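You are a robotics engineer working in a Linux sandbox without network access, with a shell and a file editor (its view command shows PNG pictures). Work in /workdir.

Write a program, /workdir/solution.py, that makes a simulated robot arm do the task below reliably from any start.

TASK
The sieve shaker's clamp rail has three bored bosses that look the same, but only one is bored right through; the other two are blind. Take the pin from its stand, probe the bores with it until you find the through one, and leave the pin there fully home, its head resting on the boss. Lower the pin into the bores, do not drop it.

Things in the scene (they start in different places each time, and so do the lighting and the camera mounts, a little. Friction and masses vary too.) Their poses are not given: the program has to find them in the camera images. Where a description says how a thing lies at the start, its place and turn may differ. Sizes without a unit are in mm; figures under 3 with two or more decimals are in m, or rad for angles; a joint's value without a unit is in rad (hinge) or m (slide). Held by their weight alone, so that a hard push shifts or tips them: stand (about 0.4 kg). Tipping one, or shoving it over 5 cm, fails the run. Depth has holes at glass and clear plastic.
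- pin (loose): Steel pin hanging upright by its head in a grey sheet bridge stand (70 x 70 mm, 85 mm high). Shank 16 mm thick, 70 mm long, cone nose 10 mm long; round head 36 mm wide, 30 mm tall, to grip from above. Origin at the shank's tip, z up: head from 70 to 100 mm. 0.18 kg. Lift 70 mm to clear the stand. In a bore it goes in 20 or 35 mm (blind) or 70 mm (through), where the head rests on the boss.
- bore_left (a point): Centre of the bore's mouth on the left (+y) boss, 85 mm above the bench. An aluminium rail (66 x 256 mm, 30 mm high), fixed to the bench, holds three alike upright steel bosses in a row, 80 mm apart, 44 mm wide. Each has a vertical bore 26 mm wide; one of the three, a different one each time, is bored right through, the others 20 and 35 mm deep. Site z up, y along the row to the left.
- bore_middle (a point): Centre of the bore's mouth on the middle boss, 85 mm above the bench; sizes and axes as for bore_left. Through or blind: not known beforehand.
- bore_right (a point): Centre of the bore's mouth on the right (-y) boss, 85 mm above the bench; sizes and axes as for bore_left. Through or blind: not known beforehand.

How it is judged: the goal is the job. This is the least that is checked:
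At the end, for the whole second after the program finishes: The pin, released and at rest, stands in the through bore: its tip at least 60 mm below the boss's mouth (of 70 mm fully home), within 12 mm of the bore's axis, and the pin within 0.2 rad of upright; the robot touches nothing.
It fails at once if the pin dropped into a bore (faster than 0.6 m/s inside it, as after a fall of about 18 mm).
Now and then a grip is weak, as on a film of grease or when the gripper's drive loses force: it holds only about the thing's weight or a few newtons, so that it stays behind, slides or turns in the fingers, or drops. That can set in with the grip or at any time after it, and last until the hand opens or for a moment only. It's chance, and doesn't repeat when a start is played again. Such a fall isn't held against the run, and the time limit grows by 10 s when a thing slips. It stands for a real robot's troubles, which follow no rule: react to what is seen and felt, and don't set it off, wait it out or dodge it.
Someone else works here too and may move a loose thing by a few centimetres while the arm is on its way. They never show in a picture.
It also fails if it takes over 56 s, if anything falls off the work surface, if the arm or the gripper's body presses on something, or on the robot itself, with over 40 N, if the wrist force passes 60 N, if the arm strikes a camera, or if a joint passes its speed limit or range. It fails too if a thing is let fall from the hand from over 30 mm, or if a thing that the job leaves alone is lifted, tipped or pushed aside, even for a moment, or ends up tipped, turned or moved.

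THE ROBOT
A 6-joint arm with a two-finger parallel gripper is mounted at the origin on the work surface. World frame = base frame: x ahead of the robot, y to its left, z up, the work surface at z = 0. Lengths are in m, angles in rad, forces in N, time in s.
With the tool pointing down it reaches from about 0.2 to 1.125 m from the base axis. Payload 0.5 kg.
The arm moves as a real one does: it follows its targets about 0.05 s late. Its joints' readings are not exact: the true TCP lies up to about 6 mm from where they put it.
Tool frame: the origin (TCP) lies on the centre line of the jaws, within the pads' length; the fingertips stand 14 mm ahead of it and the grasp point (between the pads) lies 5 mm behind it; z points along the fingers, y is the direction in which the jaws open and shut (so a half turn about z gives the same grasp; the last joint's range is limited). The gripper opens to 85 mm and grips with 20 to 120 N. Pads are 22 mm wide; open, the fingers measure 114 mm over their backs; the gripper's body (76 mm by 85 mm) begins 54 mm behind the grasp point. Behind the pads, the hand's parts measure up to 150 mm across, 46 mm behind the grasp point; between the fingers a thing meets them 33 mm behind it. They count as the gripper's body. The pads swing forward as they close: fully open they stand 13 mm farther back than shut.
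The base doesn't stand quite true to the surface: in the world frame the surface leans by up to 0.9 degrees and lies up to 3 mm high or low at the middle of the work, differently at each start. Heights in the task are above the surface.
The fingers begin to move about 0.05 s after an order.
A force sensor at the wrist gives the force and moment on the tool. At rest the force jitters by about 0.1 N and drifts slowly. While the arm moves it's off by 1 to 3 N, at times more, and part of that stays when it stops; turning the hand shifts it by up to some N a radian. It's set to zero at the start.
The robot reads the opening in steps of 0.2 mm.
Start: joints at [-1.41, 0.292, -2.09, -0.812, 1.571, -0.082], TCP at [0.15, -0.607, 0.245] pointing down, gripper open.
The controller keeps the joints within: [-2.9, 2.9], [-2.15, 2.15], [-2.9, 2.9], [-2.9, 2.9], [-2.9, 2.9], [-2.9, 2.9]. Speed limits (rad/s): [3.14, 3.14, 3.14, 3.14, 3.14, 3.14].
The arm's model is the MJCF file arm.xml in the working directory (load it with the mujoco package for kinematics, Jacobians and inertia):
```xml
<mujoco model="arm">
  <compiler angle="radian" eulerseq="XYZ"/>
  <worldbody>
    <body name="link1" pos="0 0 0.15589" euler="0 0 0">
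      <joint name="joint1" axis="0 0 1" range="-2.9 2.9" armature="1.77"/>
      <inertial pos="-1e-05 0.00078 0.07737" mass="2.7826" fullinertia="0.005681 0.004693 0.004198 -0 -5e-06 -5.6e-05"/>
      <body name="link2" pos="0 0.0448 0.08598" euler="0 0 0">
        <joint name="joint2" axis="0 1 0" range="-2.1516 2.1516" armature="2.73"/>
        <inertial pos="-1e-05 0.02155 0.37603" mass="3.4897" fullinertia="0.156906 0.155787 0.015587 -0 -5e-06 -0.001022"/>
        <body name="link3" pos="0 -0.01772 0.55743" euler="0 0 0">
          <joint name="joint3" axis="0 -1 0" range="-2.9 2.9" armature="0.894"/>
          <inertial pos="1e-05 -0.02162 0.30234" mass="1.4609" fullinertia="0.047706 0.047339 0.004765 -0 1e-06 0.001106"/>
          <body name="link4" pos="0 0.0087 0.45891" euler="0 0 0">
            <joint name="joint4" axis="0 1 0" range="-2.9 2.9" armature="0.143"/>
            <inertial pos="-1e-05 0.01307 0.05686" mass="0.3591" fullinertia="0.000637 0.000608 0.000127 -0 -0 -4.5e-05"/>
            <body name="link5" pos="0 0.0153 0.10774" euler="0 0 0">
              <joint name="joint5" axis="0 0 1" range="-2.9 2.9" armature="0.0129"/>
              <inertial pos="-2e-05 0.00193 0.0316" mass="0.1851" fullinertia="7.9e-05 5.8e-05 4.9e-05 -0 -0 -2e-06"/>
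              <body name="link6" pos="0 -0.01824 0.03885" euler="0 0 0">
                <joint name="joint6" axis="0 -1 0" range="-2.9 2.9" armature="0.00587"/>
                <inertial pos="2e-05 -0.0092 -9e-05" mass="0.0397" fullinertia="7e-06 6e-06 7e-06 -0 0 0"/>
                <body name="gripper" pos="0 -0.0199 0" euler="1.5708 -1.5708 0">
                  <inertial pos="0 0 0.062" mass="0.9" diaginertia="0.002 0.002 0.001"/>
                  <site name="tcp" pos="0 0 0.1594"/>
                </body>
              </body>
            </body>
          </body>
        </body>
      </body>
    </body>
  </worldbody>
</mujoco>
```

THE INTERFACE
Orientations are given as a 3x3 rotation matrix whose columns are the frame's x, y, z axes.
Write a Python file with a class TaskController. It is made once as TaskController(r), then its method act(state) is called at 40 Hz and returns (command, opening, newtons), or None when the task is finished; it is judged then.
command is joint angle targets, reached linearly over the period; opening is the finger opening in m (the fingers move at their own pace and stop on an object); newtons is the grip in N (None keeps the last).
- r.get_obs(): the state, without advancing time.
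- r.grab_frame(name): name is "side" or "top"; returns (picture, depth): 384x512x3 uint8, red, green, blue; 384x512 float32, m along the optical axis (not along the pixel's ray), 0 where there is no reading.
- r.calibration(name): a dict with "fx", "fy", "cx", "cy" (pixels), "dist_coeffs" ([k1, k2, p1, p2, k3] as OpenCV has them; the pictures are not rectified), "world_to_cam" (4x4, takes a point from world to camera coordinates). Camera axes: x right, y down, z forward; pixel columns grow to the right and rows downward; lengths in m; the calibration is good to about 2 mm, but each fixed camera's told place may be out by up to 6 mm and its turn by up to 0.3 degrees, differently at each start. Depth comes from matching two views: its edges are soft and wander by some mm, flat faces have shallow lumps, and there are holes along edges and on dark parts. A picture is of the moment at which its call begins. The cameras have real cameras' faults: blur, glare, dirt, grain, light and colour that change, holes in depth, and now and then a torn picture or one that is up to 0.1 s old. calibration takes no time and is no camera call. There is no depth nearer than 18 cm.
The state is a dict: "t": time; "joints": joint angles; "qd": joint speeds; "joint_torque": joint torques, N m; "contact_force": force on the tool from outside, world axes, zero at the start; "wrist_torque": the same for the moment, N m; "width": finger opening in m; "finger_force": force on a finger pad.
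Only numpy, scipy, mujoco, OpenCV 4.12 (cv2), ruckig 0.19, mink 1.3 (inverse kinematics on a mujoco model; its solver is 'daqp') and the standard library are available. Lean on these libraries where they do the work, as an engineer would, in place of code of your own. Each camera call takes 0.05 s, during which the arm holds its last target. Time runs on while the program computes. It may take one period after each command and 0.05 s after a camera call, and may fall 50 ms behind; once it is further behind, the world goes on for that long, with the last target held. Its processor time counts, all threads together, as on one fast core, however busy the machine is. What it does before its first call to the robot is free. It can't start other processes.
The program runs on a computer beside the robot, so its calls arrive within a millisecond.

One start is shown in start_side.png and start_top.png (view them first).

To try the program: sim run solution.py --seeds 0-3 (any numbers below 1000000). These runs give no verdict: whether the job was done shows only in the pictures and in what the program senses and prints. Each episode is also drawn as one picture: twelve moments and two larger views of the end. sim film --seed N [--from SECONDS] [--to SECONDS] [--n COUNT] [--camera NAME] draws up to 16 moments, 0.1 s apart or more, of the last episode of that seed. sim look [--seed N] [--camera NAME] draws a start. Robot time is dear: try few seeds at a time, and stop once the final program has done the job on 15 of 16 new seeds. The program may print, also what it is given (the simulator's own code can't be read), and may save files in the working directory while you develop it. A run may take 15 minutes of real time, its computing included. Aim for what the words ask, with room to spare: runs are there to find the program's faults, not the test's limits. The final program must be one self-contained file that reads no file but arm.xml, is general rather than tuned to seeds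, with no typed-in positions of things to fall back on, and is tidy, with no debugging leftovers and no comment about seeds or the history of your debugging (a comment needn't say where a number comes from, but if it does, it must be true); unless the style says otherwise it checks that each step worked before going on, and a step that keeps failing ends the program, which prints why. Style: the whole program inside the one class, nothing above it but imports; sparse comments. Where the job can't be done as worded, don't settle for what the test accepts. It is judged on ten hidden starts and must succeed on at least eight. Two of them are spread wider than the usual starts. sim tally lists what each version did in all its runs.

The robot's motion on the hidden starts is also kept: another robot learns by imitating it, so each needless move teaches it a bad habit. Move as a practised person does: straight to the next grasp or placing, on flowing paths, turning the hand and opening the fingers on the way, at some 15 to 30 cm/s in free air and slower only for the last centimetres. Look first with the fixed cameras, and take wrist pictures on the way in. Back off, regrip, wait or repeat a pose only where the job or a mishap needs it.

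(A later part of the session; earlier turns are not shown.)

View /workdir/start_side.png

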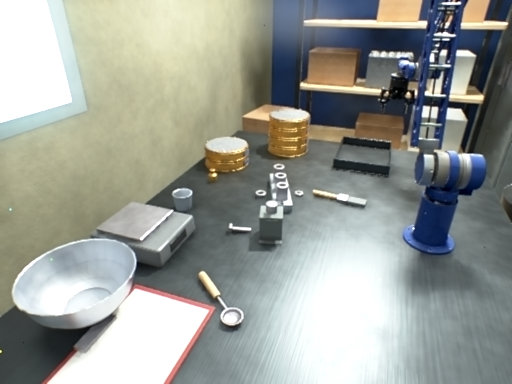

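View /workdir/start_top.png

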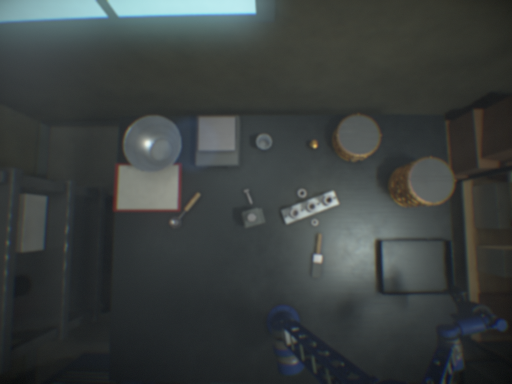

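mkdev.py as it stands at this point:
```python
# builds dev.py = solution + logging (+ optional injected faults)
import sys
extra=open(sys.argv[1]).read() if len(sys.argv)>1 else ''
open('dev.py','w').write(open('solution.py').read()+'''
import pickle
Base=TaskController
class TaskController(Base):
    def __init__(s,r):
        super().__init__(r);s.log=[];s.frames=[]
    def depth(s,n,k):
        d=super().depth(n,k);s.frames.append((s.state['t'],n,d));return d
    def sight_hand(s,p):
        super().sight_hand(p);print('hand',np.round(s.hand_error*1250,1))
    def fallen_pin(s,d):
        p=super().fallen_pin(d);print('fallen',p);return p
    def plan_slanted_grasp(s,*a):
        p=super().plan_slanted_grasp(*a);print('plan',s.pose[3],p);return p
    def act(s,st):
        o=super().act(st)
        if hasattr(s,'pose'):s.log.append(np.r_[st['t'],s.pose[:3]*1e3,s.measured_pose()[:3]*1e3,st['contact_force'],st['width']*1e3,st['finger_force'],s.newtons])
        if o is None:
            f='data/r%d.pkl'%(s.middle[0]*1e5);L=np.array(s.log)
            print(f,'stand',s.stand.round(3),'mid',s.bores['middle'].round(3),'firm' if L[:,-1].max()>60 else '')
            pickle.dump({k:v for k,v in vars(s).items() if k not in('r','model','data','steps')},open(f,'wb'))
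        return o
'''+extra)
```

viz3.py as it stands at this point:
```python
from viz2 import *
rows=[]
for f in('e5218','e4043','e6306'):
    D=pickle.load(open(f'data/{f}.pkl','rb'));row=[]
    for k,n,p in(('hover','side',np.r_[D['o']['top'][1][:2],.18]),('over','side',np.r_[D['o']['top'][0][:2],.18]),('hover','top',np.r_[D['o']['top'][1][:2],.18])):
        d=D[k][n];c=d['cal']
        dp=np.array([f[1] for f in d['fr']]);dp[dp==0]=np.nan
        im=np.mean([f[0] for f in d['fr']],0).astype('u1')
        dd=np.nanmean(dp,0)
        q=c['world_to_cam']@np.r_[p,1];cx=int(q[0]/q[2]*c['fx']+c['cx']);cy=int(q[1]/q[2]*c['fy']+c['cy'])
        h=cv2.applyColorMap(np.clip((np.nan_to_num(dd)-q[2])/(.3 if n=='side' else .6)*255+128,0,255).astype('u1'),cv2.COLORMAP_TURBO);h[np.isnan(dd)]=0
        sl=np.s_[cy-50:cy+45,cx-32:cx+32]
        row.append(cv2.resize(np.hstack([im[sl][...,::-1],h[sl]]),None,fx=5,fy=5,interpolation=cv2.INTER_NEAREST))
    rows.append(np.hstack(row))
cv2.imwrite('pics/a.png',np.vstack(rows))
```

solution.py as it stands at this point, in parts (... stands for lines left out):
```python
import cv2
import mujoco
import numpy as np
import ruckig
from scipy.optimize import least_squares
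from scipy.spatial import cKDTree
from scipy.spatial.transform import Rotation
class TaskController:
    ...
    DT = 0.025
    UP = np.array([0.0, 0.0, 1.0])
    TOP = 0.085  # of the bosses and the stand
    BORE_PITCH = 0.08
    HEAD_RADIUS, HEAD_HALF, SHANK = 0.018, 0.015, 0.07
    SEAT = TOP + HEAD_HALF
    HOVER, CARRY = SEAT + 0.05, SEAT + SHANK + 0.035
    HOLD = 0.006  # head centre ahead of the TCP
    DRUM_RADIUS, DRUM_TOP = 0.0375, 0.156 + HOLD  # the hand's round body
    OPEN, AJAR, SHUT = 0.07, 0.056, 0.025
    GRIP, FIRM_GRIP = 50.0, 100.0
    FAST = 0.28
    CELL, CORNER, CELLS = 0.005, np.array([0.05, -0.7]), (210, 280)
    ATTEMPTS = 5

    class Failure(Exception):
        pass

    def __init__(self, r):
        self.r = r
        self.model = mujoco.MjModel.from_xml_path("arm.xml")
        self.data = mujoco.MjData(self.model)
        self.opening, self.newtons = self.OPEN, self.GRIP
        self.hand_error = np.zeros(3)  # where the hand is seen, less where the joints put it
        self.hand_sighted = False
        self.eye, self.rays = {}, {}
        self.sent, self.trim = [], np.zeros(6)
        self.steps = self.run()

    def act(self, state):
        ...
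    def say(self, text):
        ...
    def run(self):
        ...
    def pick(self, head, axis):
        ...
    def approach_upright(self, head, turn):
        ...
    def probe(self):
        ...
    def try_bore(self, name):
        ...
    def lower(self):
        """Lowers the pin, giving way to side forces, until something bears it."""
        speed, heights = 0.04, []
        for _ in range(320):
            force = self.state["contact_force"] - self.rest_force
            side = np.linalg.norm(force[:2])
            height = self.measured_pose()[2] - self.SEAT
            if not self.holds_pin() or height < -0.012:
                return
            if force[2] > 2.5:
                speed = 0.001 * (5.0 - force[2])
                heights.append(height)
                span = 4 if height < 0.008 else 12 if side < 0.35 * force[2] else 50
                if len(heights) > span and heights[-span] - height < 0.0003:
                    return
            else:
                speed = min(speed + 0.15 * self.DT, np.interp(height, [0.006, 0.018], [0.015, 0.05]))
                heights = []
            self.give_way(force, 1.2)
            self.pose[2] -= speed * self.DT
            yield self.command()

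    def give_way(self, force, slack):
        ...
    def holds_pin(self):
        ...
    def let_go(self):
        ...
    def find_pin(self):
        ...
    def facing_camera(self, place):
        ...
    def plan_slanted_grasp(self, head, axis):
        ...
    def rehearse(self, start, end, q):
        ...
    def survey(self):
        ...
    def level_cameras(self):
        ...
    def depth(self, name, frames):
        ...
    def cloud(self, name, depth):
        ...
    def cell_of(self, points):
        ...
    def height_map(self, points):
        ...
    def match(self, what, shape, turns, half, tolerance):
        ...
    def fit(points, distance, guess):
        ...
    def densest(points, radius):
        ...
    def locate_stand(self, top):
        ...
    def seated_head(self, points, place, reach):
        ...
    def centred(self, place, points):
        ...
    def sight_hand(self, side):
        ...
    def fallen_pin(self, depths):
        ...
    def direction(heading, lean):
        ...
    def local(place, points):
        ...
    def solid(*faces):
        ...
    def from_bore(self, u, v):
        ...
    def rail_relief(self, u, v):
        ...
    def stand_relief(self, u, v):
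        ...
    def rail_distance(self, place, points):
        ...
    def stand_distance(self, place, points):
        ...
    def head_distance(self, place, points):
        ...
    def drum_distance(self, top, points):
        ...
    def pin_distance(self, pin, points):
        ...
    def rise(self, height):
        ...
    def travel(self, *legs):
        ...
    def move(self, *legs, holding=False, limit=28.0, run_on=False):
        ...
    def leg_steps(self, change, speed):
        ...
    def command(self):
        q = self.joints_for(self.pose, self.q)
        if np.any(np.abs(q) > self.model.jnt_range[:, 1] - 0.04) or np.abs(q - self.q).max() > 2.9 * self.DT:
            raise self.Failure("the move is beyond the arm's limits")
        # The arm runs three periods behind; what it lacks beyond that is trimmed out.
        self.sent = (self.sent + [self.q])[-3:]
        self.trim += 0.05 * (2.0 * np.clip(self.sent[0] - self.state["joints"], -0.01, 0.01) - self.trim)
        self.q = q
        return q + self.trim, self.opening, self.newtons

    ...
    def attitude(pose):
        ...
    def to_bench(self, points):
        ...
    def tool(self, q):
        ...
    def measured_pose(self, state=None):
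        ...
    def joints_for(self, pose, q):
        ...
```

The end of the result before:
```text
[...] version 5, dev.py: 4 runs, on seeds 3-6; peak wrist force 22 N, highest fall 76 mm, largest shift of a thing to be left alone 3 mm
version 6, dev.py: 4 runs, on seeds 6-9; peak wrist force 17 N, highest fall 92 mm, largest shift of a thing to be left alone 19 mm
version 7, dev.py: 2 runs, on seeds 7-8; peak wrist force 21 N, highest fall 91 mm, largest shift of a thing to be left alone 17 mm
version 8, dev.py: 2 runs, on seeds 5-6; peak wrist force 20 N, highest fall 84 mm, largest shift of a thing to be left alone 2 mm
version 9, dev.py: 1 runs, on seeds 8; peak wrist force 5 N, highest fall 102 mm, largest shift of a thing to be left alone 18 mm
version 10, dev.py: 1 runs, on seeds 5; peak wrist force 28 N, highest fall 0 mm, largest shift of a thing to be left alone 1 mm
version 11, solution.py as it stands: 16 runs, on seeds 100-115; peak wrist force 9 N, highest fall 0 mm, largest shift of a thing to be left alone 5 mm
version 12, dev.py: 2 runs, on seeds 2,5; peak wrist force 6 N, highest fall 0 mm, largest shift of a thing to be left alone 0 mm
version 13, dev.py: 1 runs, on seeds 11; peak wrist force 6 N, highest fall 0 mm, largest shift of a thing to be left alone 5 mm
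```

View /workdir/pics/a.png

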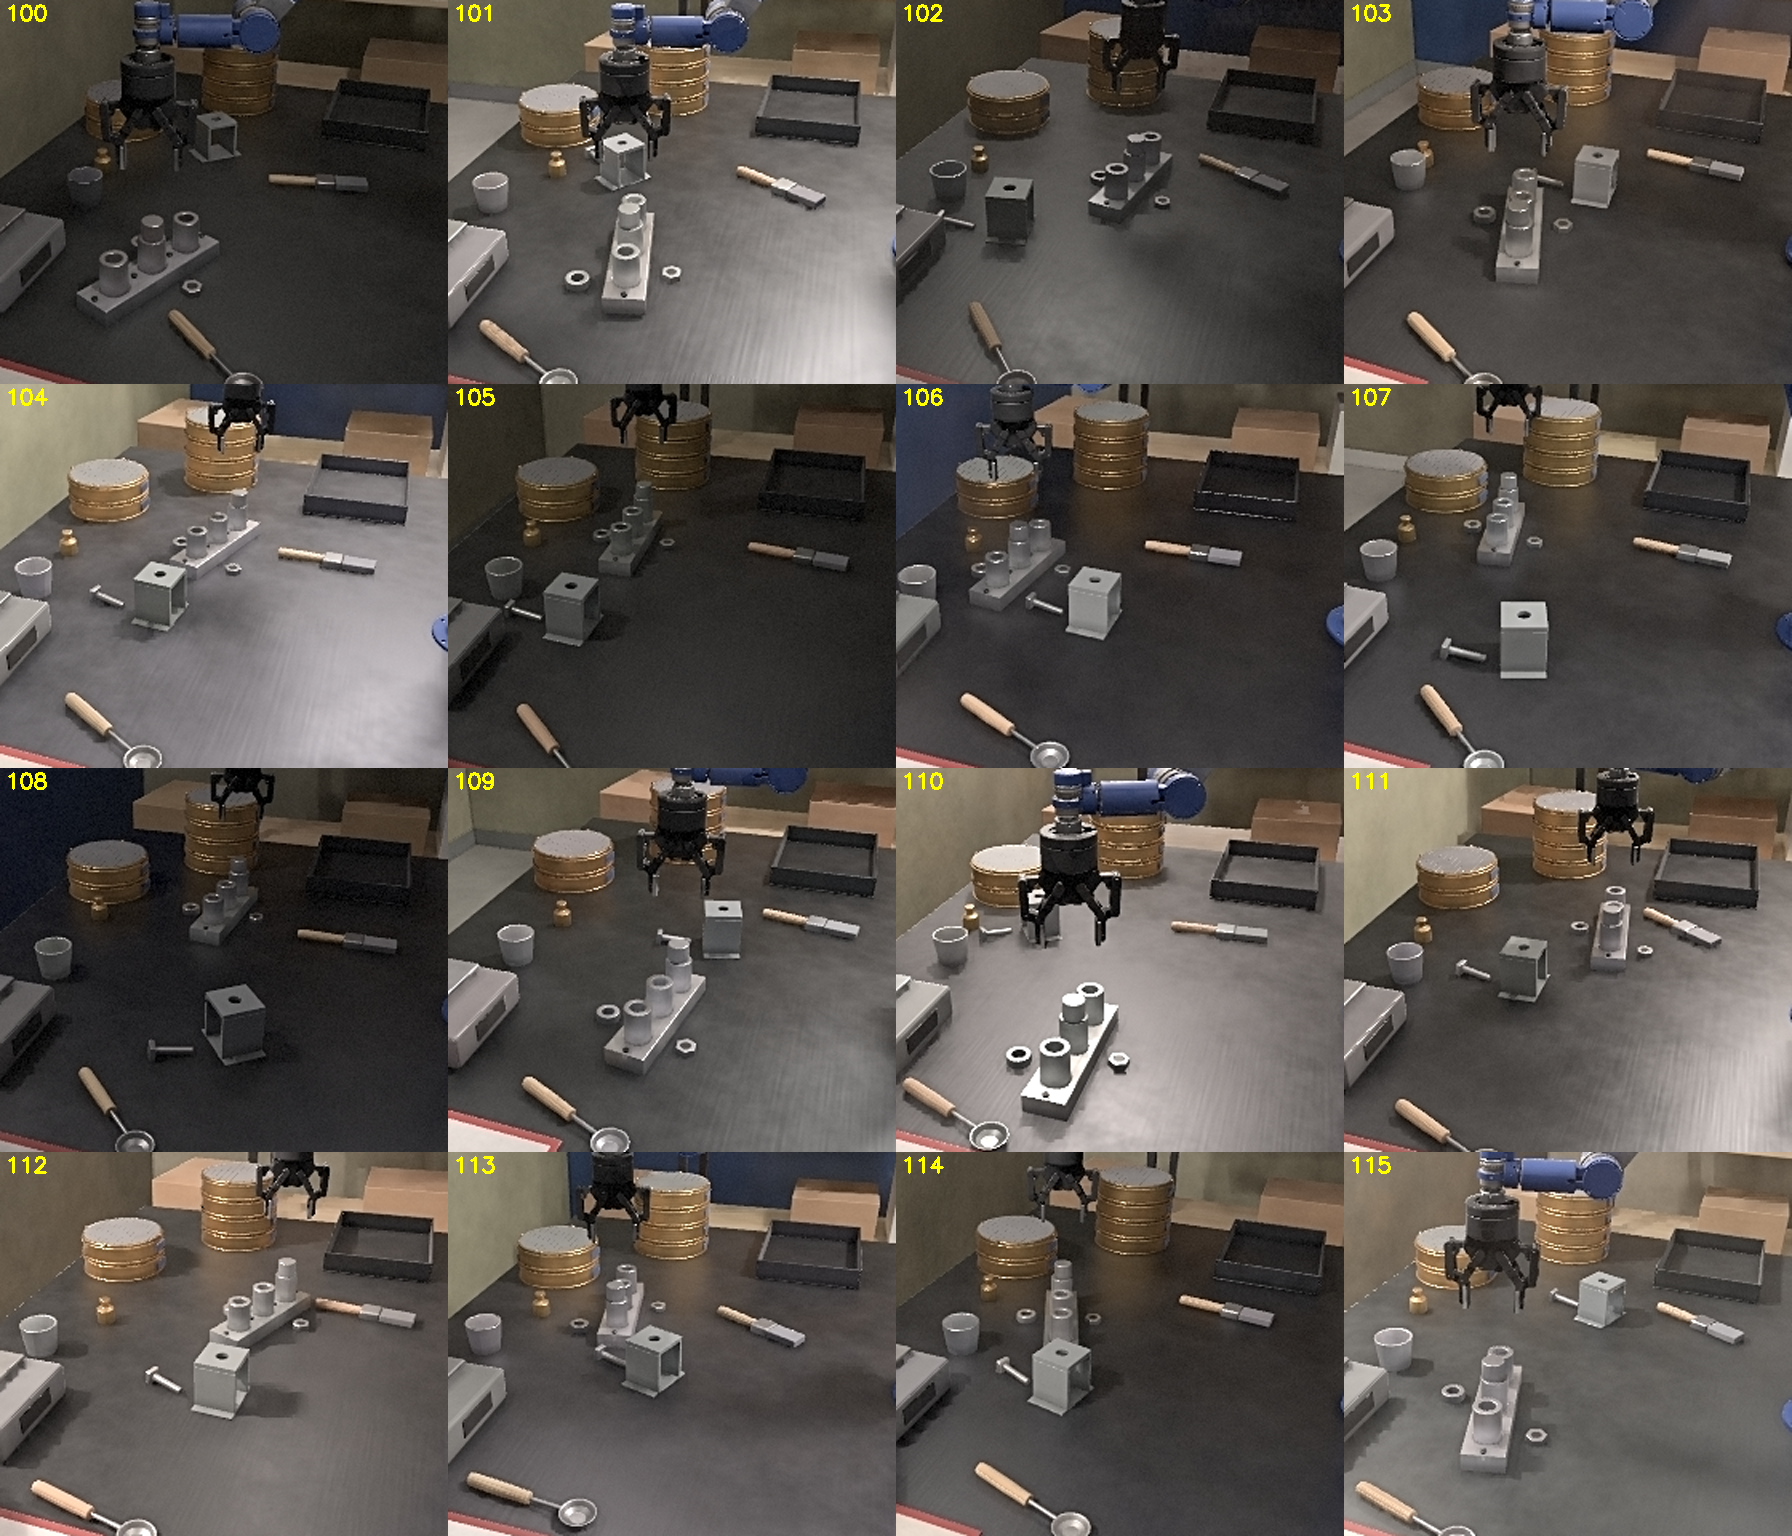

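```bash
cd /workdir; cp solution.py v11.py; rm -f data/r*.pkl; cat > x_j.py <<'E'
    def command(s):
        s.trim[:]=0;o=super().command()
        vars(s).setdefault('jl',[]).append(np.r_[s.state['t'],s.q,s.state['joints']]);return (s.q,)+o[1:]
E
python3 mkdev.py x_j.py; sim run dev.py --seeds 9,11 | grep -v drawn
cat > jf.py <<'E'
import pickle,glob,numpy as np
np.set_printoptions(precision=1,suppress=True,linewidth=200,threshold=100000)
for f in sorted(glob.glob('data/r*.pkl')):
    J=np.array(pickle.load(open(f,'rb'))['jl']);q=J[:-3,1:7];e=(q-J[3:,7:])*1e3;v=np.gradient(q,axis=0)*40;a=np.gradient(v,axis=0)*40
    print(f)
    for j in range(4):
        A=np.c_[np.tanh(v[:,j]/.01),v[:,j],a[:,j],np.ones(len(v))];c=np.linalg.lstsq(A,e[:,j],rcond=None)[0];print(j,c,e[:,j].std().round(2),(e[:,j]-A@c).std().round(2))
print(np.c_[J[3:,0],v[:,:4]*100,e[:,:4]][110::4])
E
python3 jf.py
```

```text
seed 9: ran (13.57 s, 0.24 s of it while the program computed)
  peaks (forces smoothed over 0.04 s; joint_speed as a share of its limit): {'wrist_N': 4.23, 'joint_speed': 0.16}
  printed:
    hand [5.6 2.9 0. ]
     10.9 s: left bore: the tip went 72 mm below the mouth
     12.1 s: done, the pin is seen home in the left bore
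    data/r56421.pkl stand [ 0.645 -0.16   0.595] mid [0.492 0.269] 
seed 11: ran (12.81 s, 0.23 s of it while the program computed)
  peaks (forces smoothed over 0.04 s; joint_speed as a share of its limit): {'wrist_N': 4.76, 'joint_speed': 0.21}
  printed:
    hand [-0.6 -1.1  1.3]
     10.1 s: left bore: the tip went 71 mm below the mouth
     11.4 s: done, the pin is seen home in the left bore
    data/r52048.pkl stand [0.541 0.088 0.317] mid [ 0.44  -0.211] 
2 run
data/r52048.pkl
0 [ 1.7 -2.9  1.  -0.3] 0.95 0.65
1 [ 0.2 17.5  1.   0.2] 4.52 3.18
2 [3.  1.1 0.4 1.9] 3.26 1.85
3 [ 2.2 -9.9 -0.1  0.6] 1.77 1.32
data/r56421.pkl
0 [ 2.3 -8.7  2.3 -0.4] 1.5 0.66
1 [-0.2 27.1  2.   1.3] 5.23 3.86
2 [2.6 5.1 0.7 1.8] 3.31 1.82
3 [ 1.8 -9.2  0.   0.5] 1.57 1.22
[[  3.5  12.4   8.   11.3   3.3  -2.3   6.7   2.9   2. ]
 [  3.6   4.    2.7   3.8   1.1  -1.6   3.6   1.6   1.3]
 [  3.8   0.2   0.1   0.2   0.1  -0.8   0.9   1.1   0.5]
 [  3.9  -0.1   1.8  -0.8  -2.5  -0.8   0.4   0.6  -0.1]
 [  4.   -0.6   8.6  -3.7 -12.3  -1.2   0.4  -1.4  -3.1]
 [  4.1  -0.9  12.6  -5.  -17.6  -2.    0.1  -5.7  -0.9]
 [  4.2  -0.9  12.9  -4.8 -17.7  -2.9  -0.8  -4.9  -0.3]
 [  4.3  -0.9  13.1  -4.6 -17.6  -3.4  -1.4  -2.6   0.2]
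 [  4.4  -0.9  13.3  -4.3 -17.6  -2.6  -1.5  -1.2   0.7]
 [  4.5  -0.9  12.9  -3.9 -16.8  -1.6  -1.4  -0.6   0.8]
 [  4.6  -0.5   7.4  -2.1  -9.4  -0.8  -1.4  -0.   -0. ]
 [  4.7  -0.1   0.9  -0.2  -1.1  -0.2  -1.5   0.2  -0.2]
 [  4.8   0.    0.    0.   -0.    0.   -1.4   0.1   0.2]
 [  4.9   0.    0.    0.    0.    0.1  -1.3   0.1   0.2]
 [  5.    0.    0.    0.    0.    0.1  -1.3   0.1   0.2]
 [  5.1   0.    0.    0.    0.    0.1  -1.3   0.1   0.6]
 [  5.2   0.   -0.    0.    0.    0.1  -1.2  -0.1   1.2]
 [  5.3   0.   -3.6   0.6   4.2   0.1  -2.4   0.1   2.6]
 [  5.4   0.1 -13.8   2.5  16.3   0.2  -6.6   1.9   0.2]
 [  5.5   0.1 -25.2   5.3  30.5   0.3  -7.2   5.6  -1.6]
 [  5.6   0.2 -30.4   7.8  38.2   0.4  -5.2   6.7  -1.7]
 [  5.7   0.2 -30.    9.3  39.3   0.6  -3.7   6.5  -1.5]
 [  5.8   0.2 -28.9  10.6  39.5   0.7  -3.1   6.5  -1.5]
 [  5.9   0.1 -24.1  10.3  34.4   0.9  -2.8   6.5  -0.8]
 [  6.    1.5 -15.1   5.4  20.5   1.3  -2.1   5.8   0.2]
 [  6.1   7.4  -8.9  -5.    4.    4.2  -1.1   3.5   0.9]
 [  6.2  16.   -9.2 -15.1  -5.8   5.1  -0.8  -3.9  -1.8]
 [  6.3  25.2 -13.3 -22.4  -9.    3.6  -0.8  -3.1  -2.8]
 [  6.4  33.9 -16.3 -27.2 -10.7   1.4  -0.4  -0.6  -1.9]
 [  6.5  38.2 -16.5 -27.1 -10.4  -0.    0.1   0.2  -2.1]
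 [  6.6  39.9 -15.2 -24.7  -9.3  -1.    0.5   0.4  -2.1]
 [  6.7  41.5 -13.8 -22.1  -8.1  -1.4   0.7   0.3  -2.2]
 [  6.8  43.  -12.3 -19.5  -7.   -1.6   0.7   0.2  -2.2]
 [  6.9  44.5 -10.8 -16.9  -5.9  -1.7   0.8   0.1  -2.3]
 [  7.   45.8  -9.1 -14.2  -4.9  -1.7   0.8   0.   -2.4]
 [  7.1  47.   -7.4 -11.4  -3.9  -1.8   0.8  -0.1  -2.4]
 [  7.2  48.   -5.6  -8.6  -2.8  -1.8   0.8  -0.2  -2.4]
 [  7.3  48.8  -3.8  -5.7  -1.9  -1.8   0.8  -0.3  -2.5]
 [  7.4  49.4  -1.9  -2.9  -0.9  -1.8   0.7  -0.4  -2.5]
 [  7.5  49.8  -0.    0.    0.1  -1.8   0.7  -0.5  -2.6]
 [  7.6  49.9   1.9   2.9   1.   -1.8   1.6   1.   -2. ]
 [  7.7  49.7   3.8   5.8   2.   -1.9   4.4   5.3  -0.6]
 [  7.8  49.3   5.6   8.6   3.   -1.9   9.    7.7   1.9]
 [  7.9  47.7   7.2  11.2   3.9  -1.8  11.6   7.3   2.5]
 [  8.   40.    7.5  11.6   4.1  -1.8  12.2   7.3   2.5]
 [  8.1  27.9   6.    9.4   3.3  -2.   12.2   7.3   2.5]
 [  8.2  16.    5.7   4.9  -0.9  -1.9   9.9   5.4   2.1]
 [  8.3   5.2  11.   -2.5 -13.6  -1.4   6.6   2.8  -2.2]
 [  8.4   0.3  14.3  -6.1 -20.4  -0.7   3.3  -2.   -0.7]
 [  8.5   0.   13.2  -5.4 -18.6  -0.6   0.6  -4.9  -0.1]
 [  8.6   0.    5.7  -2.3  -8.   -0.6  -1.2  -2.7  -1. ]
 [  8.7   0.    9.4  -3.5 -12.9  -0.6  -1.3  -1.6   0.6]
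 [  8.8   0.    9.5  -3.4 -12.9  -0.6  -0.9  -1.    0.7]
 [  8.9   0.    9.6  -3.3 -12.9  -0.5  -0.9  -0.4   0.8]
 [  9.    0.    9.7  -3.2 -12.9  -0.5  -0.8  -0.1   0.9]
 [  9.1   0.    9.8  -3.1 -12.9  -0.5  -0.8   0.    1. ]
 [  9.2   0.    9.9  -3.  -12.9  -0.5  -0.8   0.1   1. ]
 [  9.3   0.   10.   -2.9 -12.8  -0.5  -0.8   0.1   1. ]
 [  9.4   0.   10.1  -2.7 -12.8  -0.5  -0.8   0.1   1. ]
 [  9.5   0.   10.2  -2.6 -12.8  -0.4  -0.8   0.1   1. ]
 [  9.6   0.   10.3  -2.5 -12.8  -0.4  -0.8   0.1   1. ]
 [  9.7   0.   10.3  -2.4 -12.7  -0.4  -0.8   0.1   1. ]
 [  9.8   0.   10.4  -2.3 -12.7  -0.4  -0.9   0.1   1. ]
 [  9.9   0.   10.5  -2.1 -12.6  -0.3  -0.9   0.1   1. ]
 [ 10.    0.    8.6  -1.6 -10.3  -0.3  -0.9   0.1   0.7]
 [ 10.1   0.    6.   -1.1  -7.   -0.3  -1.    0.2   0.5]
 [ 10.2   0.    4.1  -0.7  -4.9  -0.3  -0.7   0.1   0.4]
 [ 10.3   0.    3.2  -0.5  -3.8  -0.3  -0.4  -0.    0.4]
 [ 10.4   0.    3.2  -0.5  -3.8  -0.3  -0.2  -0.1   0.4]
 [ 10.5   0.    3.2  -0.5  -3.7  -0.3  -0.1  -0.    0.3]
 [ 10.6   0.    3.2  -0.5  -3.7  -0.3  -0.1  -0.    0.3]
 [ 10.7   0.    3.2  -0.5  -3.7  -0.3  -0.2   0.    0.3]
 [ 10.8   0.    3.2  -0.5  -3.7  -0.2   0.   -0.1   0.8]
 [ 10.9  -0.   -0.4   0.    0.4  -0.3   0.9  -0.4   1.8]
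 [ 11.    0.   -0.    0.    0.   -0.3   0.4  -0.2   1.9]
 [ 11.1  -0.   -0.    0.    0.   -0.3   0.1  -0.2   1.9]
 [ 11.2  -0.   -1.1   0.2   1.3  -0.3  -0.1  -0.2   2.1]
 [ 11.3  -0.   -9.3   1.5  10.8  -0.3  -4.5   0.5   1.1]
 [ 11.4  -0.  -23.3   4.1  27.4  -0.3  -9.1   3.3  -1.5]
 [ 11.5  -0.1 -33.8   7.1  40.9  -0.4  -8.4   6.5  -2.1]
 [ 11.6  -0.1 -36.    9.3  45.3  -0.4  -7.2   6.5  -1.6]
 [ 11.7  -0.1 -34.8  10.8  45.6  -0.5  -6.2   6.3  -1.5]
 [ 11.8  -0.1 -32.9  12.   44.9  -0.6  -5.9   6.3  -1.3]
 [ 11.9  -0.1 -25.5  10.6  36.2  -0.7  -5.5   6.2  -0.3]
 [ 12.   -0.  -13.4   6.1  19.5  -0.7  -4.7   5.6   0.5]
 [ 12.1  -0.   -3.4   1.6   5.   -0.7  -3.2   3.7   0.8]]
```

```bash
cd /workdir; python3 - <<'E'
s=open('/workdir/solution.py').read()
def rep(a,b):
    global s
    assert s.count(a)==1,a
    s=s.replace(a,b)
rep("    FAST = 0.28\n","    FAST = 0.28\n    FRICTION_LEAD = np.array([0.0012, 0.0035, 0.003, 0.0012, 0.0, 0.0])  # rad, the way each joint last turned\n")
rep("self.sent, self.trim = [], np.zeros(6)","self.sent, self.trim, self.sense = [], np.zeros(6), np.zeros(6)")
rep('''        self.q = q
        return q + self.trim,''','''        self.sense = np.clip(self.sense + np.clip((q - self.q) / 0.0004, -0.5, 0.5), -1.0, 1.0)
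        self.q = q
        return q + self.trim + self.FRICTION_LEAD * self.sense,''')
open('/workdir/solution.py','w').write(s)
E
rm data/r*; python3 mkdev.py; sim run dev.py --seeds 3,9,11 | grep -v drawn; sim tally | tail -2
cat > wob.py <<'E'
import pickle,glob,numpy as np
np.set_printoptions(precision=1,suppress=True,linewidth=200)
for f in sorted(glob.glob('data/r*.pkl')):
    L=np.array(pickle.load(open(f,'rb'))['log']);i=np.argmax(L[:,11]>30)
    t=np.argmax(np.linalg.norm(L[i-16:i,7:9]-L[i-20:i-16,7:9].mean(0),axis=1)>.5)
    print(f,'touch w',L[i-16+t,10].round(1),np.linalg.norm(L[i:i+32:2,4:6]-L[i,4:6],axis=1));print('   vz',np.diff(L[i:i+40:2,6])*20, np.diff(L[i-56:i-16:2,6])*20)
E
python3 wob.py
```

```text
seed 3: ran (12.25 s, 0.25 s of it while the program computed)
  peaks (forces smoothed over 0.04 s; joint_speed as a share of its limit): {'wrist_N': 6.56, 'joint_speed': 0.22}
  printed:
    hand [1.4 3.5 4.2]
      9.6 s: left bore: the tip went 69 mm below the mouth
     10.8 s: done, the pin is seen home in the left bore
    data/r52470.pkl stand [ 0.432 -0.107 -0.332] mid [0.497 0.14 ] 
seed 9: ran (13.59 s, 0.27 s of it while the program computed)
  peaks (forces smoothed over 0.04 s; joint_speed as a share of its limit): {'wrist_N': 7.48, 'joint_speed': 0.16}
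  printed:
    hand [ 7.2  4.5 -0. ]
     10.9 s: left bore: the tip went 73 mm below the mouth
     12.1 s: done, the pin is seen home in the left bore
    data/r56421.pkl stand [ 0.645 -0.16   0.595] mid [0.492 0.269] 
seed 11: ran (12.61 s, 0.26 s of it while the program computed)
  peaks (forces smoothed over 0.04 s; joint_speed as a share of its limit): {'wrist_N': 4.33, 'joint_speed': 0.21}
  printed:
    hand [0.2 0.1 0.9]
      9.9 s: left bore: the tip went 68 mm below the mouth
     11.2 s: done, the pin is seen home in the left bore
    data/r52048.pkl stand [0.541 0.088 0.317] mid [ 0.44  -0.211] firm
3 run
version 15, dev.py: 3 runs, on seeds 3,9,11; peak wrist force 8 N, highest fall 0 mm, largest shift of a thing to be left alone 2 mm
The program as it stands hasn't run.
data/r52048.pkl touch w 70.1 [0.  0.1 0.1 0.3 0.8 0.4 0.1 0.5 1.  1.1 1.  0.9 0.8 0.7 0.7 0.7]
   vz [  0.5   0.    2.5  23.1  51.1  81.3 119.4 151.2 168.8 177.8 179.9 178.3 176.  174.  168.8 155.5 131.6  98.8  62.6] [  7.  -11.4   0.1  -6.1 -17.7 -47.  -75.3 -90.2 -91.8 -86.4 -80.2 -76.3 -74.6 -74.9 -75.7 -74.3 -65.8 -46.4 -21. ]
data/r52470.pkl touch w 40.3 [0.  0.1 0.1 0.2 0.7 0.5 0.2 0.1 0.1 0.2 0.2 0.3 0.3 0.4 0.4 0.5]
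   vz [  0.6  -0.    5.   22.5  45.   77.8 112.9 141.5 164.7 178.6 183.1 181.6 178.5 175.4 169.7 155.6 131.2  97.7  61.8] [-17.2  -2.2  -2.1 -24.  -53.3 -75.3 -86.7 -87.6 -83.  -78.1 -75.1 -73.8 -73.8 -74.7 -75.2 -73.2 -63.9 -44.3 -20. ]
data/r56421.pkl touch w 43.7 [0.  0.1 0.1 0.1 0.8 1.  0.7 0.3 0.5 1.3 1.6 1.5 1.2 0.9 0.8 0.8]
   vz [  0.4  -0.1   1.4  11.2  39.6  79.2 124.6 166.6 188.2 188.4 181.1 173.5 170.2 169.5 166.5 155.1 132.4 102.3  61. ] [ -3.7  -0.4   0.2  -1.9 -19.6 -49.2 -76.9 -92.  -92.9 -85.8 -78.8 -73.7 -72.6 -73.3 -74.2 -73.6 -65.4 -46.1 -20.7]
```

```bash
cd /workdir; python3 mkdev.py x_blind.py; sim run dev.py --seeds 3,4 | grep -v drawn; python3 mkdev.py x_drop.py; sim run dev.py --seeds 10,12 | grep -v drawn
```

```text
seed 3: ran (17.59 s, 0.27 s of it while the program computed)
  peaks (forces smoothed over 0.04 s; joint_speed as a share of its limit): {'wrist_N': 34.94, 'joint_speed': 0.22}
  printed:
    aim off 0.008 6.09
    hand [0.9 2.6 4.7]
      8.4 s: right bore: the tip went 19 mm below the mouth
     11.2 s: middle bore: the tip went 34 mm below the mouth
     14.9 s: left bore: the tip went 69 mm below the mouth
     16.1 s: done, the pin is seen home in the left bore
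    data/r52470.pkl stand [ 0.432 -0.107 -0.332] mid [0.505 0.138] 
seed 4: ran (20.27 s, 0.24 s of it while the program computed)
  peaks (forces smoothed over 0.04 s; joint_speed as a share of its limit): {'wrist_N': 16.59, 'joint_speed': 0.21}
  printed:
    aim off 0.013 1.22
    hand [-0.1  1.3 -2.3]
      8.8 s: right bore: the tip went -0 mm below the mouth
     10.8 s: right bore: the tip went 20 mm below the mouth
     13.8 s: left bore: the tip went 35 mm below the mouth
     17.6 s: middle bore: the tip went 70 mm below the mouth
     18.8 s: done, the pin is seen home in the middle bore
    data/r56321.pkl stand [0.516 0.106 0.023] mid [ 0.569 -0.157] 
2 run
seed 10: ran (21.98 s, 0.51 s of it while the program computed)
  peaks (forces smoothed over 0.04 s; joint_speed as a share of its limit): {'wrist_N': 4.82, 'joint_speed': 0.29}
  printed:
    hand [-1.2  4.6 -0.7]
      7.7 s: the pin slipped from the fingers
    fallen (array([ 0.5368923 , -0.02288907,  0.01653432]), array([ 0.03352182, -0.98698058,  0.15730744]))
    plan -1.2197214760419675 (array([-1.53684536,  0.70641639]), array([-1.53684536, -0.70641639]))
     19.3 s: right bore: the tip went 65 mm below the mouth
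     20.5 s: done, the pin is seen home in the right bore
    data/r54889.pkl stand [0.524 0.19  0.446] mid [ 0.573 -0.251] firm
seed 12: ran (21.72 s, 0.49 s of it while the program computed)
  peaks (forces smoothed over 0.04 s; joint_speed as a share of its limit): {'wrist_N': 15.08, 'joint_speed': 0.62}
  printed:
    hand [-1.4  1.7  0.2]
      6.8 s: the pin slipped from the fingers
    fallen (array([ 0.67062514, -0.03628723,  0.01752139]), array([0.96832021, 0.194592  , 0.15649258]))
    plan -1.3210679392301417 (array([0.19831685, 0.70682893]), array([ 0.19831685, -0.70682893]))
     19.1 s: middle bore: the tip went 64 mm below the mouth
     20.3 s: done, the pin is seen home in the middle bore
    data/r53407.pkl stand [ 0.497 -0.064 -0.077] mid [0.49  0.211] firm
2 run
```

```bash
cd /workdir; python3 -c "
import pickle,numpy as np
np.set_printoptions(precision=1,suppress=True,linewidth=200)
L=np.array(pickle.load(open('data/r52470.pkl','rb'))['log']);i=np.linalg.norm(L[:,7:10],axis=1).argmax();print(L[i-14:i+22])"
```

```text
[[  7.3 509.9  58.2 163.4 509.   58.3 166.   -0.3  -0.5  -2.6  34.6  50.   50. ]
 [  7.4 509.9  58.2 162.1 509.   58.3 164.7  -0.1  -0.3  -2.6  34.6  50.   50. ]
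 [  7.4 509.9  58.2 160.9 509.   58.3 163.5  -0.4  -0.3  -2.9  34.6  50.   50. ]
 [  7.4 509.9  58.2 159.6 509.   58.3 162.2  -0.3  -0.1  -2.9  34.6  50.   50. ]
 [  7.4 509.8  58.2 158.4 508.9  58.2 160.9  -2.   -0.5  -1.   34.6  50.   50. ]
 [  7.5 509.8  58.2 157.1 508.7  58.3 159.6  -1.    0.1  -2.7  34.6  49.9  50. ]
 [  7.5 509.8  58.2 155.9 508.6  58.2 158.3  -0.9  -0.8  -2.6  34.6  49.9  50. ]
 [  7.5 509.8  58.2 154.6 508.6  58.3 157.   -0.7  -0.1  -3.2  34.6  49.9  50. ]
 [  7.5 509.8  58.2 153.4 508.6  58.2 155.7  -0.8  -0.4  -2.5  34.6  49.9  50. ]
 [  7.6 509.8  58.2 152.1 508.6  58.2 154.5  -1.   -0.5  -2.6  34.6  49.9  50. ]
 [  7.6 509.8  58.2 150.9 508.6  58.2 153.3  -1.3  -0.7  -2.3  34.6  49.9  50. ]
 [  7.6 509.8  58.2 149.6 508.6  58.3 152.   -1.7  -0.3  -2.4  34.6  49.9  50. ]
 [  7.6 509.8  58.2 148.4 508.6  58.4 150.8  -1.9  -0.4  -2.3  34.6  49.9  50. ]
 [  7.7 509.1  58.1 149.  509.2  58.3 150.4 -15.1  -2.5  29.4  34.6  53.3  50. ]
 [  7.7 508.3  58.  150.  509.5  58.3 150.2 -21.6  -3.1  39.5  34.6  54.7  50. ]
 [  7.7 507.6  57.9 150.8 509.3  58.3 150.2 -17.9  -2.6  34.7  34.6  54.   50. ]
 [  7.7 507.1  57.8 151.3 508.9  58.3 150.3 -11.   -2.   22.2  34.6  52.5  50. ]
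 [  7.8 506.9  57.8 151.3 508.4  58.4 150.5  -4.3  -0.3   4.5  34.6  50.6  50. ]
 [  7.8 506.9  57.8 151.3 508.   58.4 150.7  -0.1  -0.2  -1.4  34.6  50.   50. ]
 [  7.8 506.9  57.8 151.2 507.6  58.4 150.7  -0.7  -0.2  -0.3  34.6  50.2  50. ]
 [  7.8 506.9  57.8 151.2 507.6  58.4 150.7  -0.   -0.2   1.1  34.6  50.3  50. ]
 [  7.9 506.9  57.8 151.1 507.6  58.4 150.7   0.1  -0.1   1.   34.6  50.3  50. ]
 [  7.9 506.9  57.8 151.1 507.6  58.4 150.7   0.4  -0.1   1.4  34.6  50.3  50. ]
 [  7.9 506.9  57.8 151.1 507.6  58.4 150.7   0.7   0.    1.8  34.6  50.4  50. ]
 [  7.9 506.9  57.8 151.1 507.6  58.4 150.7   0.8  -0.2   2.4  34.6  50.5  50. ]
 [  8.  506.9  57.8 151.1 507.6  58.4 150.7   1.1   0.    3.   34.6  50.5  50. ]
 [  8.  506.9  57.8 151.1 507.5  58.4 150.7   1.1  -0.    3.8  34.6  50.6  50. ]
 [  8.  506.9  57.8 151.2 507.5  58.4 150.7   1.3  -0.    4.7  34.6  50.7  50. ]
 [  8.  506.9  57.8 151.3 507.5  58.4 150.6   1.6   0.1   5.8  34.6  50.8  50. ]
 [  8.1 507.   57.8 151.3 507.3  58.4 150.7   1.8  -0.2   3.8  34.6  50.8  50. ]
 [  8.1 507.   57.8 151.3 506.8  58.4 150.7   0.5  -0.1   1.2  34.6  50.4  50. ]
 [  8.1 507.   57.8 151.2 506.3  58.4 150.7  -0.   -0.5  -0.4  34.6  50.2  50. ]
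 [  8.1 507.   57.8 151.1 506.1  58.4 150.7  -0.4  -0.3  -0.3  34.6  50.2  50. ]
 [  8.2 507.   57.8 151.1 506.1  58.4 150.7   0.6  -0.3   0.5  34.6  50.3  50. ]
 [  8.2 507.   57.8 151.1 506.1  58.3 150.7   0.3  -0.3   1.8  34.6  50.3  50. ]
 [  8.2 507.   57.8 151.1 506.   58.2 150.7   0.6   0.1   2.3  34.6  50.4  50. ]]
```

```bash
cd /workdir; python3 - <<'E'
s=open('/workdir/solution.py').read()
a='''                speed = min(speed + 0.15 * self.DT, np.interp(height, [0.006, 0.018], [0.015, 0.05]))
'''
assert a in s
s=s.replace(a,'''                # Slow wherever a blind bore's floor or the seat may come.
                speed = min(speed + 0.15 * self.DT, np.interp(height, [0.006, 0.02, 0.032], [0.015, 0.05, 0.028]))
''')
open('/workdir/solution.py','w').write(s)
E
python3 mkdev.py x_blind.py; sim run dev.py --seeds 3 | grep -v drawn; sim run solution.py --seeds 200-207
```

```text
seed 3: ran (19.27 s, 0.24 s of it while the program computed)
  peaks (forces smoothed over 0.04 s; joint_speed as a share of its limit): {'wrist_N': 18.16, 'joint_speed': 0.22}
  printed:
    aim off 0.008 6.09
    hand [1.7 2.3 4.2]
      8.6 s: right bore: the tip went 19 mm below the mouth
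     12.0 s: middle bore: the tip went 34 mm below the mouth
     16.6 s: left bore: the tip went 69 mm below the mouth
     17.8 s: done, the pin is seen home in the left bore
    data/r52470.pkl stand [ 0.432 -0.107 -0.332] mid [0.505 0.138] 
1 run
seed 200: ran (13.08 s, 0.26 s of it while the program computed)
  peaks (forces smoothed over 0.04 s; joint_speed as a share of its limit): {'wrist_N': 4.38, 'joint_speed': 0.16}
  printed:
     10.4 s: right bore: the tip went 71 mm below the mouth
     11.6 s: done, the pin is seen home in the right bore
seed 201: ran (14.93 s, 0.26 s of it while the program computed)
  peaks (forces smoothed over 0.04 s; joint_speed as a share of its limit): {'wrist_N': 4.75, 'joint_speed': 0.27}
  printed:
     12.3 s: middle bore: the tip went 69 mm below the mouth
     13.5 s: done, the pin is seen home in the middle bore
seed 202: ran (14.41 s, 0.26 s of it while the program computed)
  peaks (forces smoothed over 0.04 s; joint_speed as a share of its limit): {'wrist_N': 6.48, 'joint_speed': 0.24}
  printed:
     11.7 s: left bore: the tip went 71 mm below the mouth
     13.0 s: done, the pin is seen home in the left bore
seed 203: ran (15.0 s, 0.25 s of it while the program computed)
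  peaks (forces smoothed over 0.04 s; joint_speed as a share of its limit): {'wrist_N': 5.74, 'joint_speed': 0.25}
  printed:
     12.3 s: right bore: the tip went 70 mm below the mouth
     13.6 s: done, the pin is seen home in the right bore
seed 204: ran (13.92 s, 0.25 s of it while the program computed)
  peaks (forces smoothed over 0.04 s; joint_speed as a share of its limit): {'wrist_N': 5.28, 'joint_speed': 0.23}
  printed:
     11.2 s: left bore: the tip went 71 mm below the mouth
     12.5 s: done, the pin is seen home in the left bore
seed 205: ran (13.75 s, 0.25 s of it while the program computed)
  peaks (forces smoothed over 0.04 s; joint_speed as a share of its limit): {'wrist_N': 4.52, 'joint_speed': 0.22}
  printed:
     11.1 s: left bore: the tip went 70 mm below the mouth
     12.3 s: done, the pin is seen home in the left bore
seed 206: ran (15.22 s, 0.25 s of it while the program computed)
  peaks (forces smoothed over 0.04 s; joint_speed as a share of its limit): {'wrist_N': 5.62, 'joint_speed': 0.23}
  printed:
     12.6 s: right bore: the tip went 71 mm below the mouth
     13.8 s: done, the pin is seen home in the right bore
seed 207: ran (13.87 s, 0.24 s of it while the program computed)
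  peaks (forces smoothed over 0.04 s; joint_speed as a share of its limit): {'wrist_N': 6.35, 'joint_speed': 0.23}
  printed:
     11.2 s: left bore: the tip went 71 mm below the mouth
     12.4 s: done, the pin is seen home in the left bore
seed 200 drawn, picture: /workdir/pics/film_76_200.png
seed 201 drawn, picture: /workdir/pics/film_76_201.png
seed 202 drawn, picture: /workdir/pics/film_76_202.png
seed 203 drawn, picture: /workdir/pics/film_76_203.png
seed 204 drawn, picture: /workdir/pics/film_76_204.png
seed 205 drawn, picture: /workdir/pics/film_76_205.png
seed 206 drawn, picture: /workdir/pics/film_76_206.png
seed 207 drawn, picture: /workdir/pics/film_76_207.png
8 run
```

```bash
cd /workdir; sim run solution.py --seeds 208-215 | grep -v drawn; sim tally | tail -5; python3 - <<'E'
import cv2,numpy as np,glob
t=[]
for s in range(200,216):
    im=cv2.imread(glob.glob(f'pics/film_*_{s}.png')[0])[790:1030,790:1070]
    im=cv2.resize(im,None,fx=1.6,fy=1.6,interpolation=cv2.INTER_CUBIC);cv2.putText(im,str(s),(5,20),0,.7,(0,255,255),2);t.append(im)
cv2.imwrite('pics/a.png',np.vstack([np.hstack(t[i:i+4]) for i in range(0,16,4)]))
E
grep -n '#' solution.py
```

View /workdir/pics/a.png

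```text
seed 208: ran (13.38 s, 0.26 s of it while the program computed)
  peaks (forces smoothed over 0.04 s; joint_speed as a share of its limit): {'wrist_N': 7.59, 'joint_speed': 0.2}
  printed:
     10.7 s: left bore: the tip went 71 mm below the mouth
     11.9 s: done, the pin is seen home in the left bore
seed 209: ran (13.85 s, 0.25 s of it while the program computed)
  peaks (forces smoothed over 0.04 s; joint_speed as a share of its limit): {'wrist_N': 3.82, 'joint_speed': 0.17}
  printed:
     11.2 s: middle bore: the tip went 71 mm below the mouth
     12.4 s: done, the pin is seen home in the middle bore
seed 210: ran (13.38 s, 0.26 s of it while the program computed)
  peaks (forces smoothed over 0.04 s; joint_speed as a share of its limit): {'wrist_N': 4.56, 'joint_speed': 0.16}
  printed:
     10.7 s: left bore: the tip went 70 mm below the mouth
     11.9 s: done, the pin is seen home in the left bore
seed 211: ran (13.27 s, 0.25 s of it while the program computed)
  peaks (forces smoothed over 0.04 s; joint_speed as a share of its limit): {'wrist_N': 5.94, 'joint_speed': 0.17}
  printed:
     10.6 s: middle bore: the tip went 69 mm below the mouth
     11.8 s: done, the pin is seen home in the middle bore
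seed 212: ran (13.17 s, 0.28 s of it while the program computed)
  peaks (forces smoothed over 0.04 s; joint_speed as a share of its limit): {'wrist_N': 16.3, 'joint_speed': 0.17}
  printed:
     10.5 s: middle bore: the tip went 71 mm below the mouth
     11.7 s: done, the pin is seen home in the middle bore
seed 213: ran (13.3 s, 0.28 s of it while the program computed)
  peaks (forces smoothed over 0.04 s; joint_speed as a share of its limit): {'wrist_N': 4.31, 'joint_speed': 0.16}
  printed:
     10.6 s: middle bore: the tip went 72 mm below the mouth
     11.8 s: done, the pin is seen home in the middle bore
seed 214: ran (13.34 s, 0.27 s of it while the program computed)
  peaks (forces smoothed over 0.04 s; joint_speed as a share of its limit): {'wrist_N': 5.16, 'joint_speed': 0.17}
  printed:
     10.6 s: right bore: the tip went 72 mm below the mouth
     11.9 s: done, the pin is seen home in the right bore
seed 215: ran (13.17 s, 0.25 s of it while the program computed)
  peaks (forces smoothed over 0.04 s; joint_speed as a share of its limit): {'wrist_N': 5.11, 'joint_speed': 0.18}
  printed:
     10.5 s: right bore: the tip went 73 mm below the mouth
     11.7 s: done, the pin is seen home in the right bore
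8 run
version 15, dev.py: 3 runs, on seeds 3,9,11; peak wrist force 8 N, highest fall 0 mm, largest shift of a thing to be left alone 2 mm
version 16, dev.py: 2 runs, on seeds 3-4; peak wrist force 35 N, highest fall 0 mm, largest shift of a thing to be left alone 0 mm
version 17, dev.py: 2 runs, on seeds 10,12; peak wrist force 15 N, highest fall 100 mm, largest shift of a thing to be left alone 8 mm
version 18, dev.py: 1 runs, on seeds 3; peak wrist force 18 N, highest fall 0 mm, largest shift of a thing to be left alone 1 mm
version 19, solution.py as it stands: 16 runs, on seeds 200-215; peak wrist force 16 N, highest fall 0 mm, largest shift of a thing to be left alone 2 mm
19:    TOP = 0.085  # of the bosses and the stand
24:    HOLD = 0.006  # head centre ahead of the TCP
25:    DRUM_RADIUS, DRUM_TOP = 0.0375, 0.156 + HOLD  # the hand's round body
29:    FRICTION_LEAD = np.array([0.0012, 0.0035, 0.003, 0.0012, 0.0, 0.0])  # rad, the way each joint last turned
41:        self.hand_error = np.zeros(3)  # where the hand is seen, less where the joints put it
58:    # ---- The job ----
125:        self.aim = np.zeros(2)  # correction felt at one bore, carried to the next
157:            # A pin that slid in the fingers seats early; a tip that left the rim meets the rail at 55 mm.
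178:                # Slow wherever a blind bore's floor or the seat may come.
226:    # ---- Grasp planning ----
274:    # ---- Seeing ----
283:        # Each camera is a few mm out: shift both to their mean, and average what they see.
298:        self.untried = 2 * sorted(floor, key=floor.get)  # each bore gets a second chance
408:            # The sighting has its own error, so it is not trusted in full.
441:    # ---- Shapes: height reliefs and signed distances ----
494:    # ---- Moving ----
548:        # The arm runs three periods behind; what it lacks beyond that is trimmed out.
```

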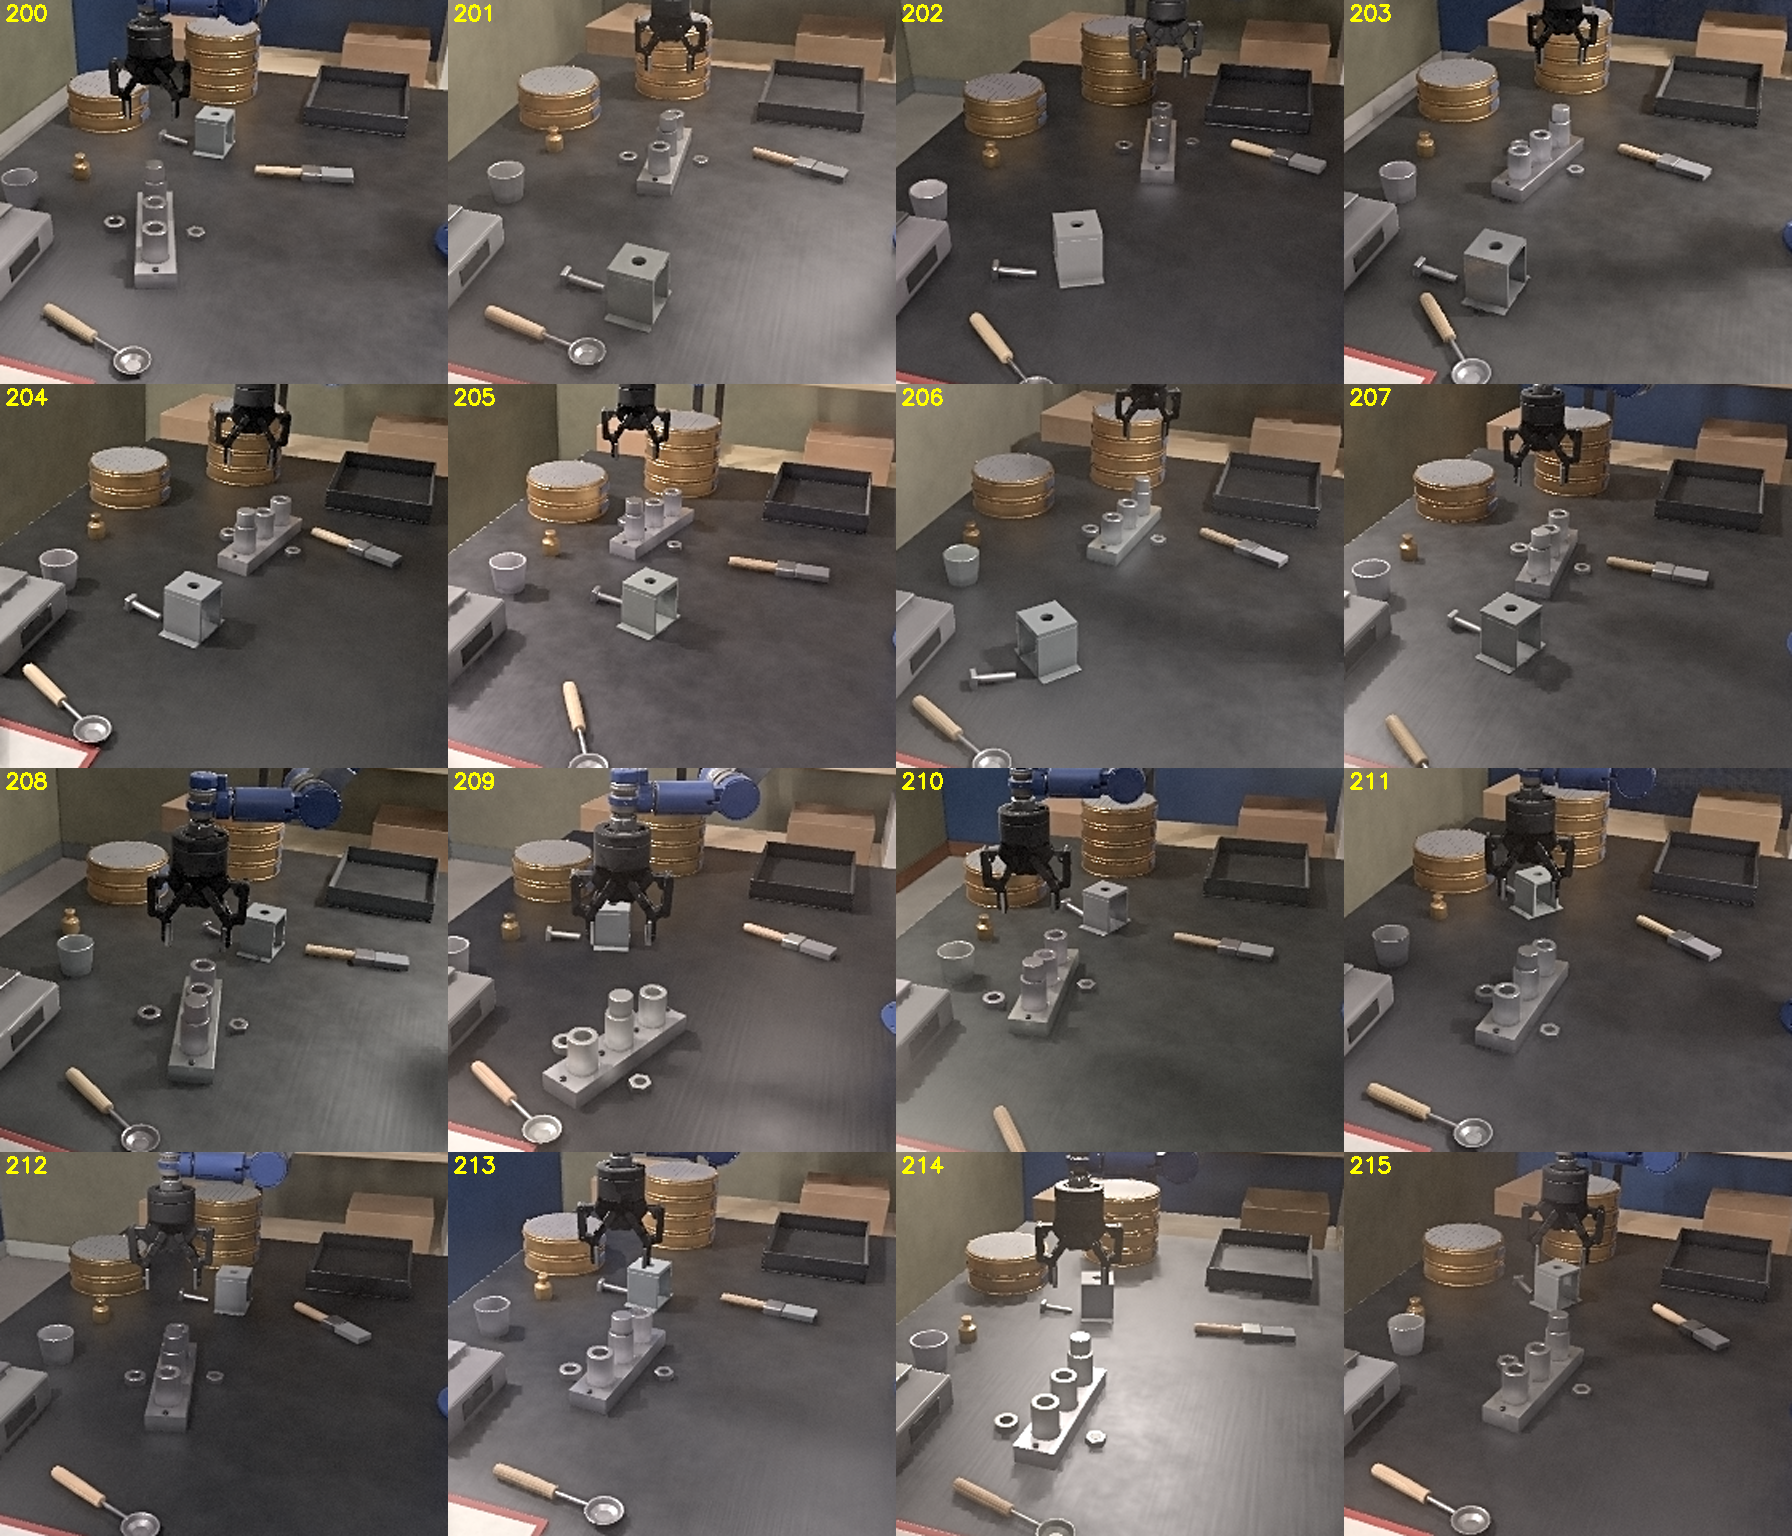

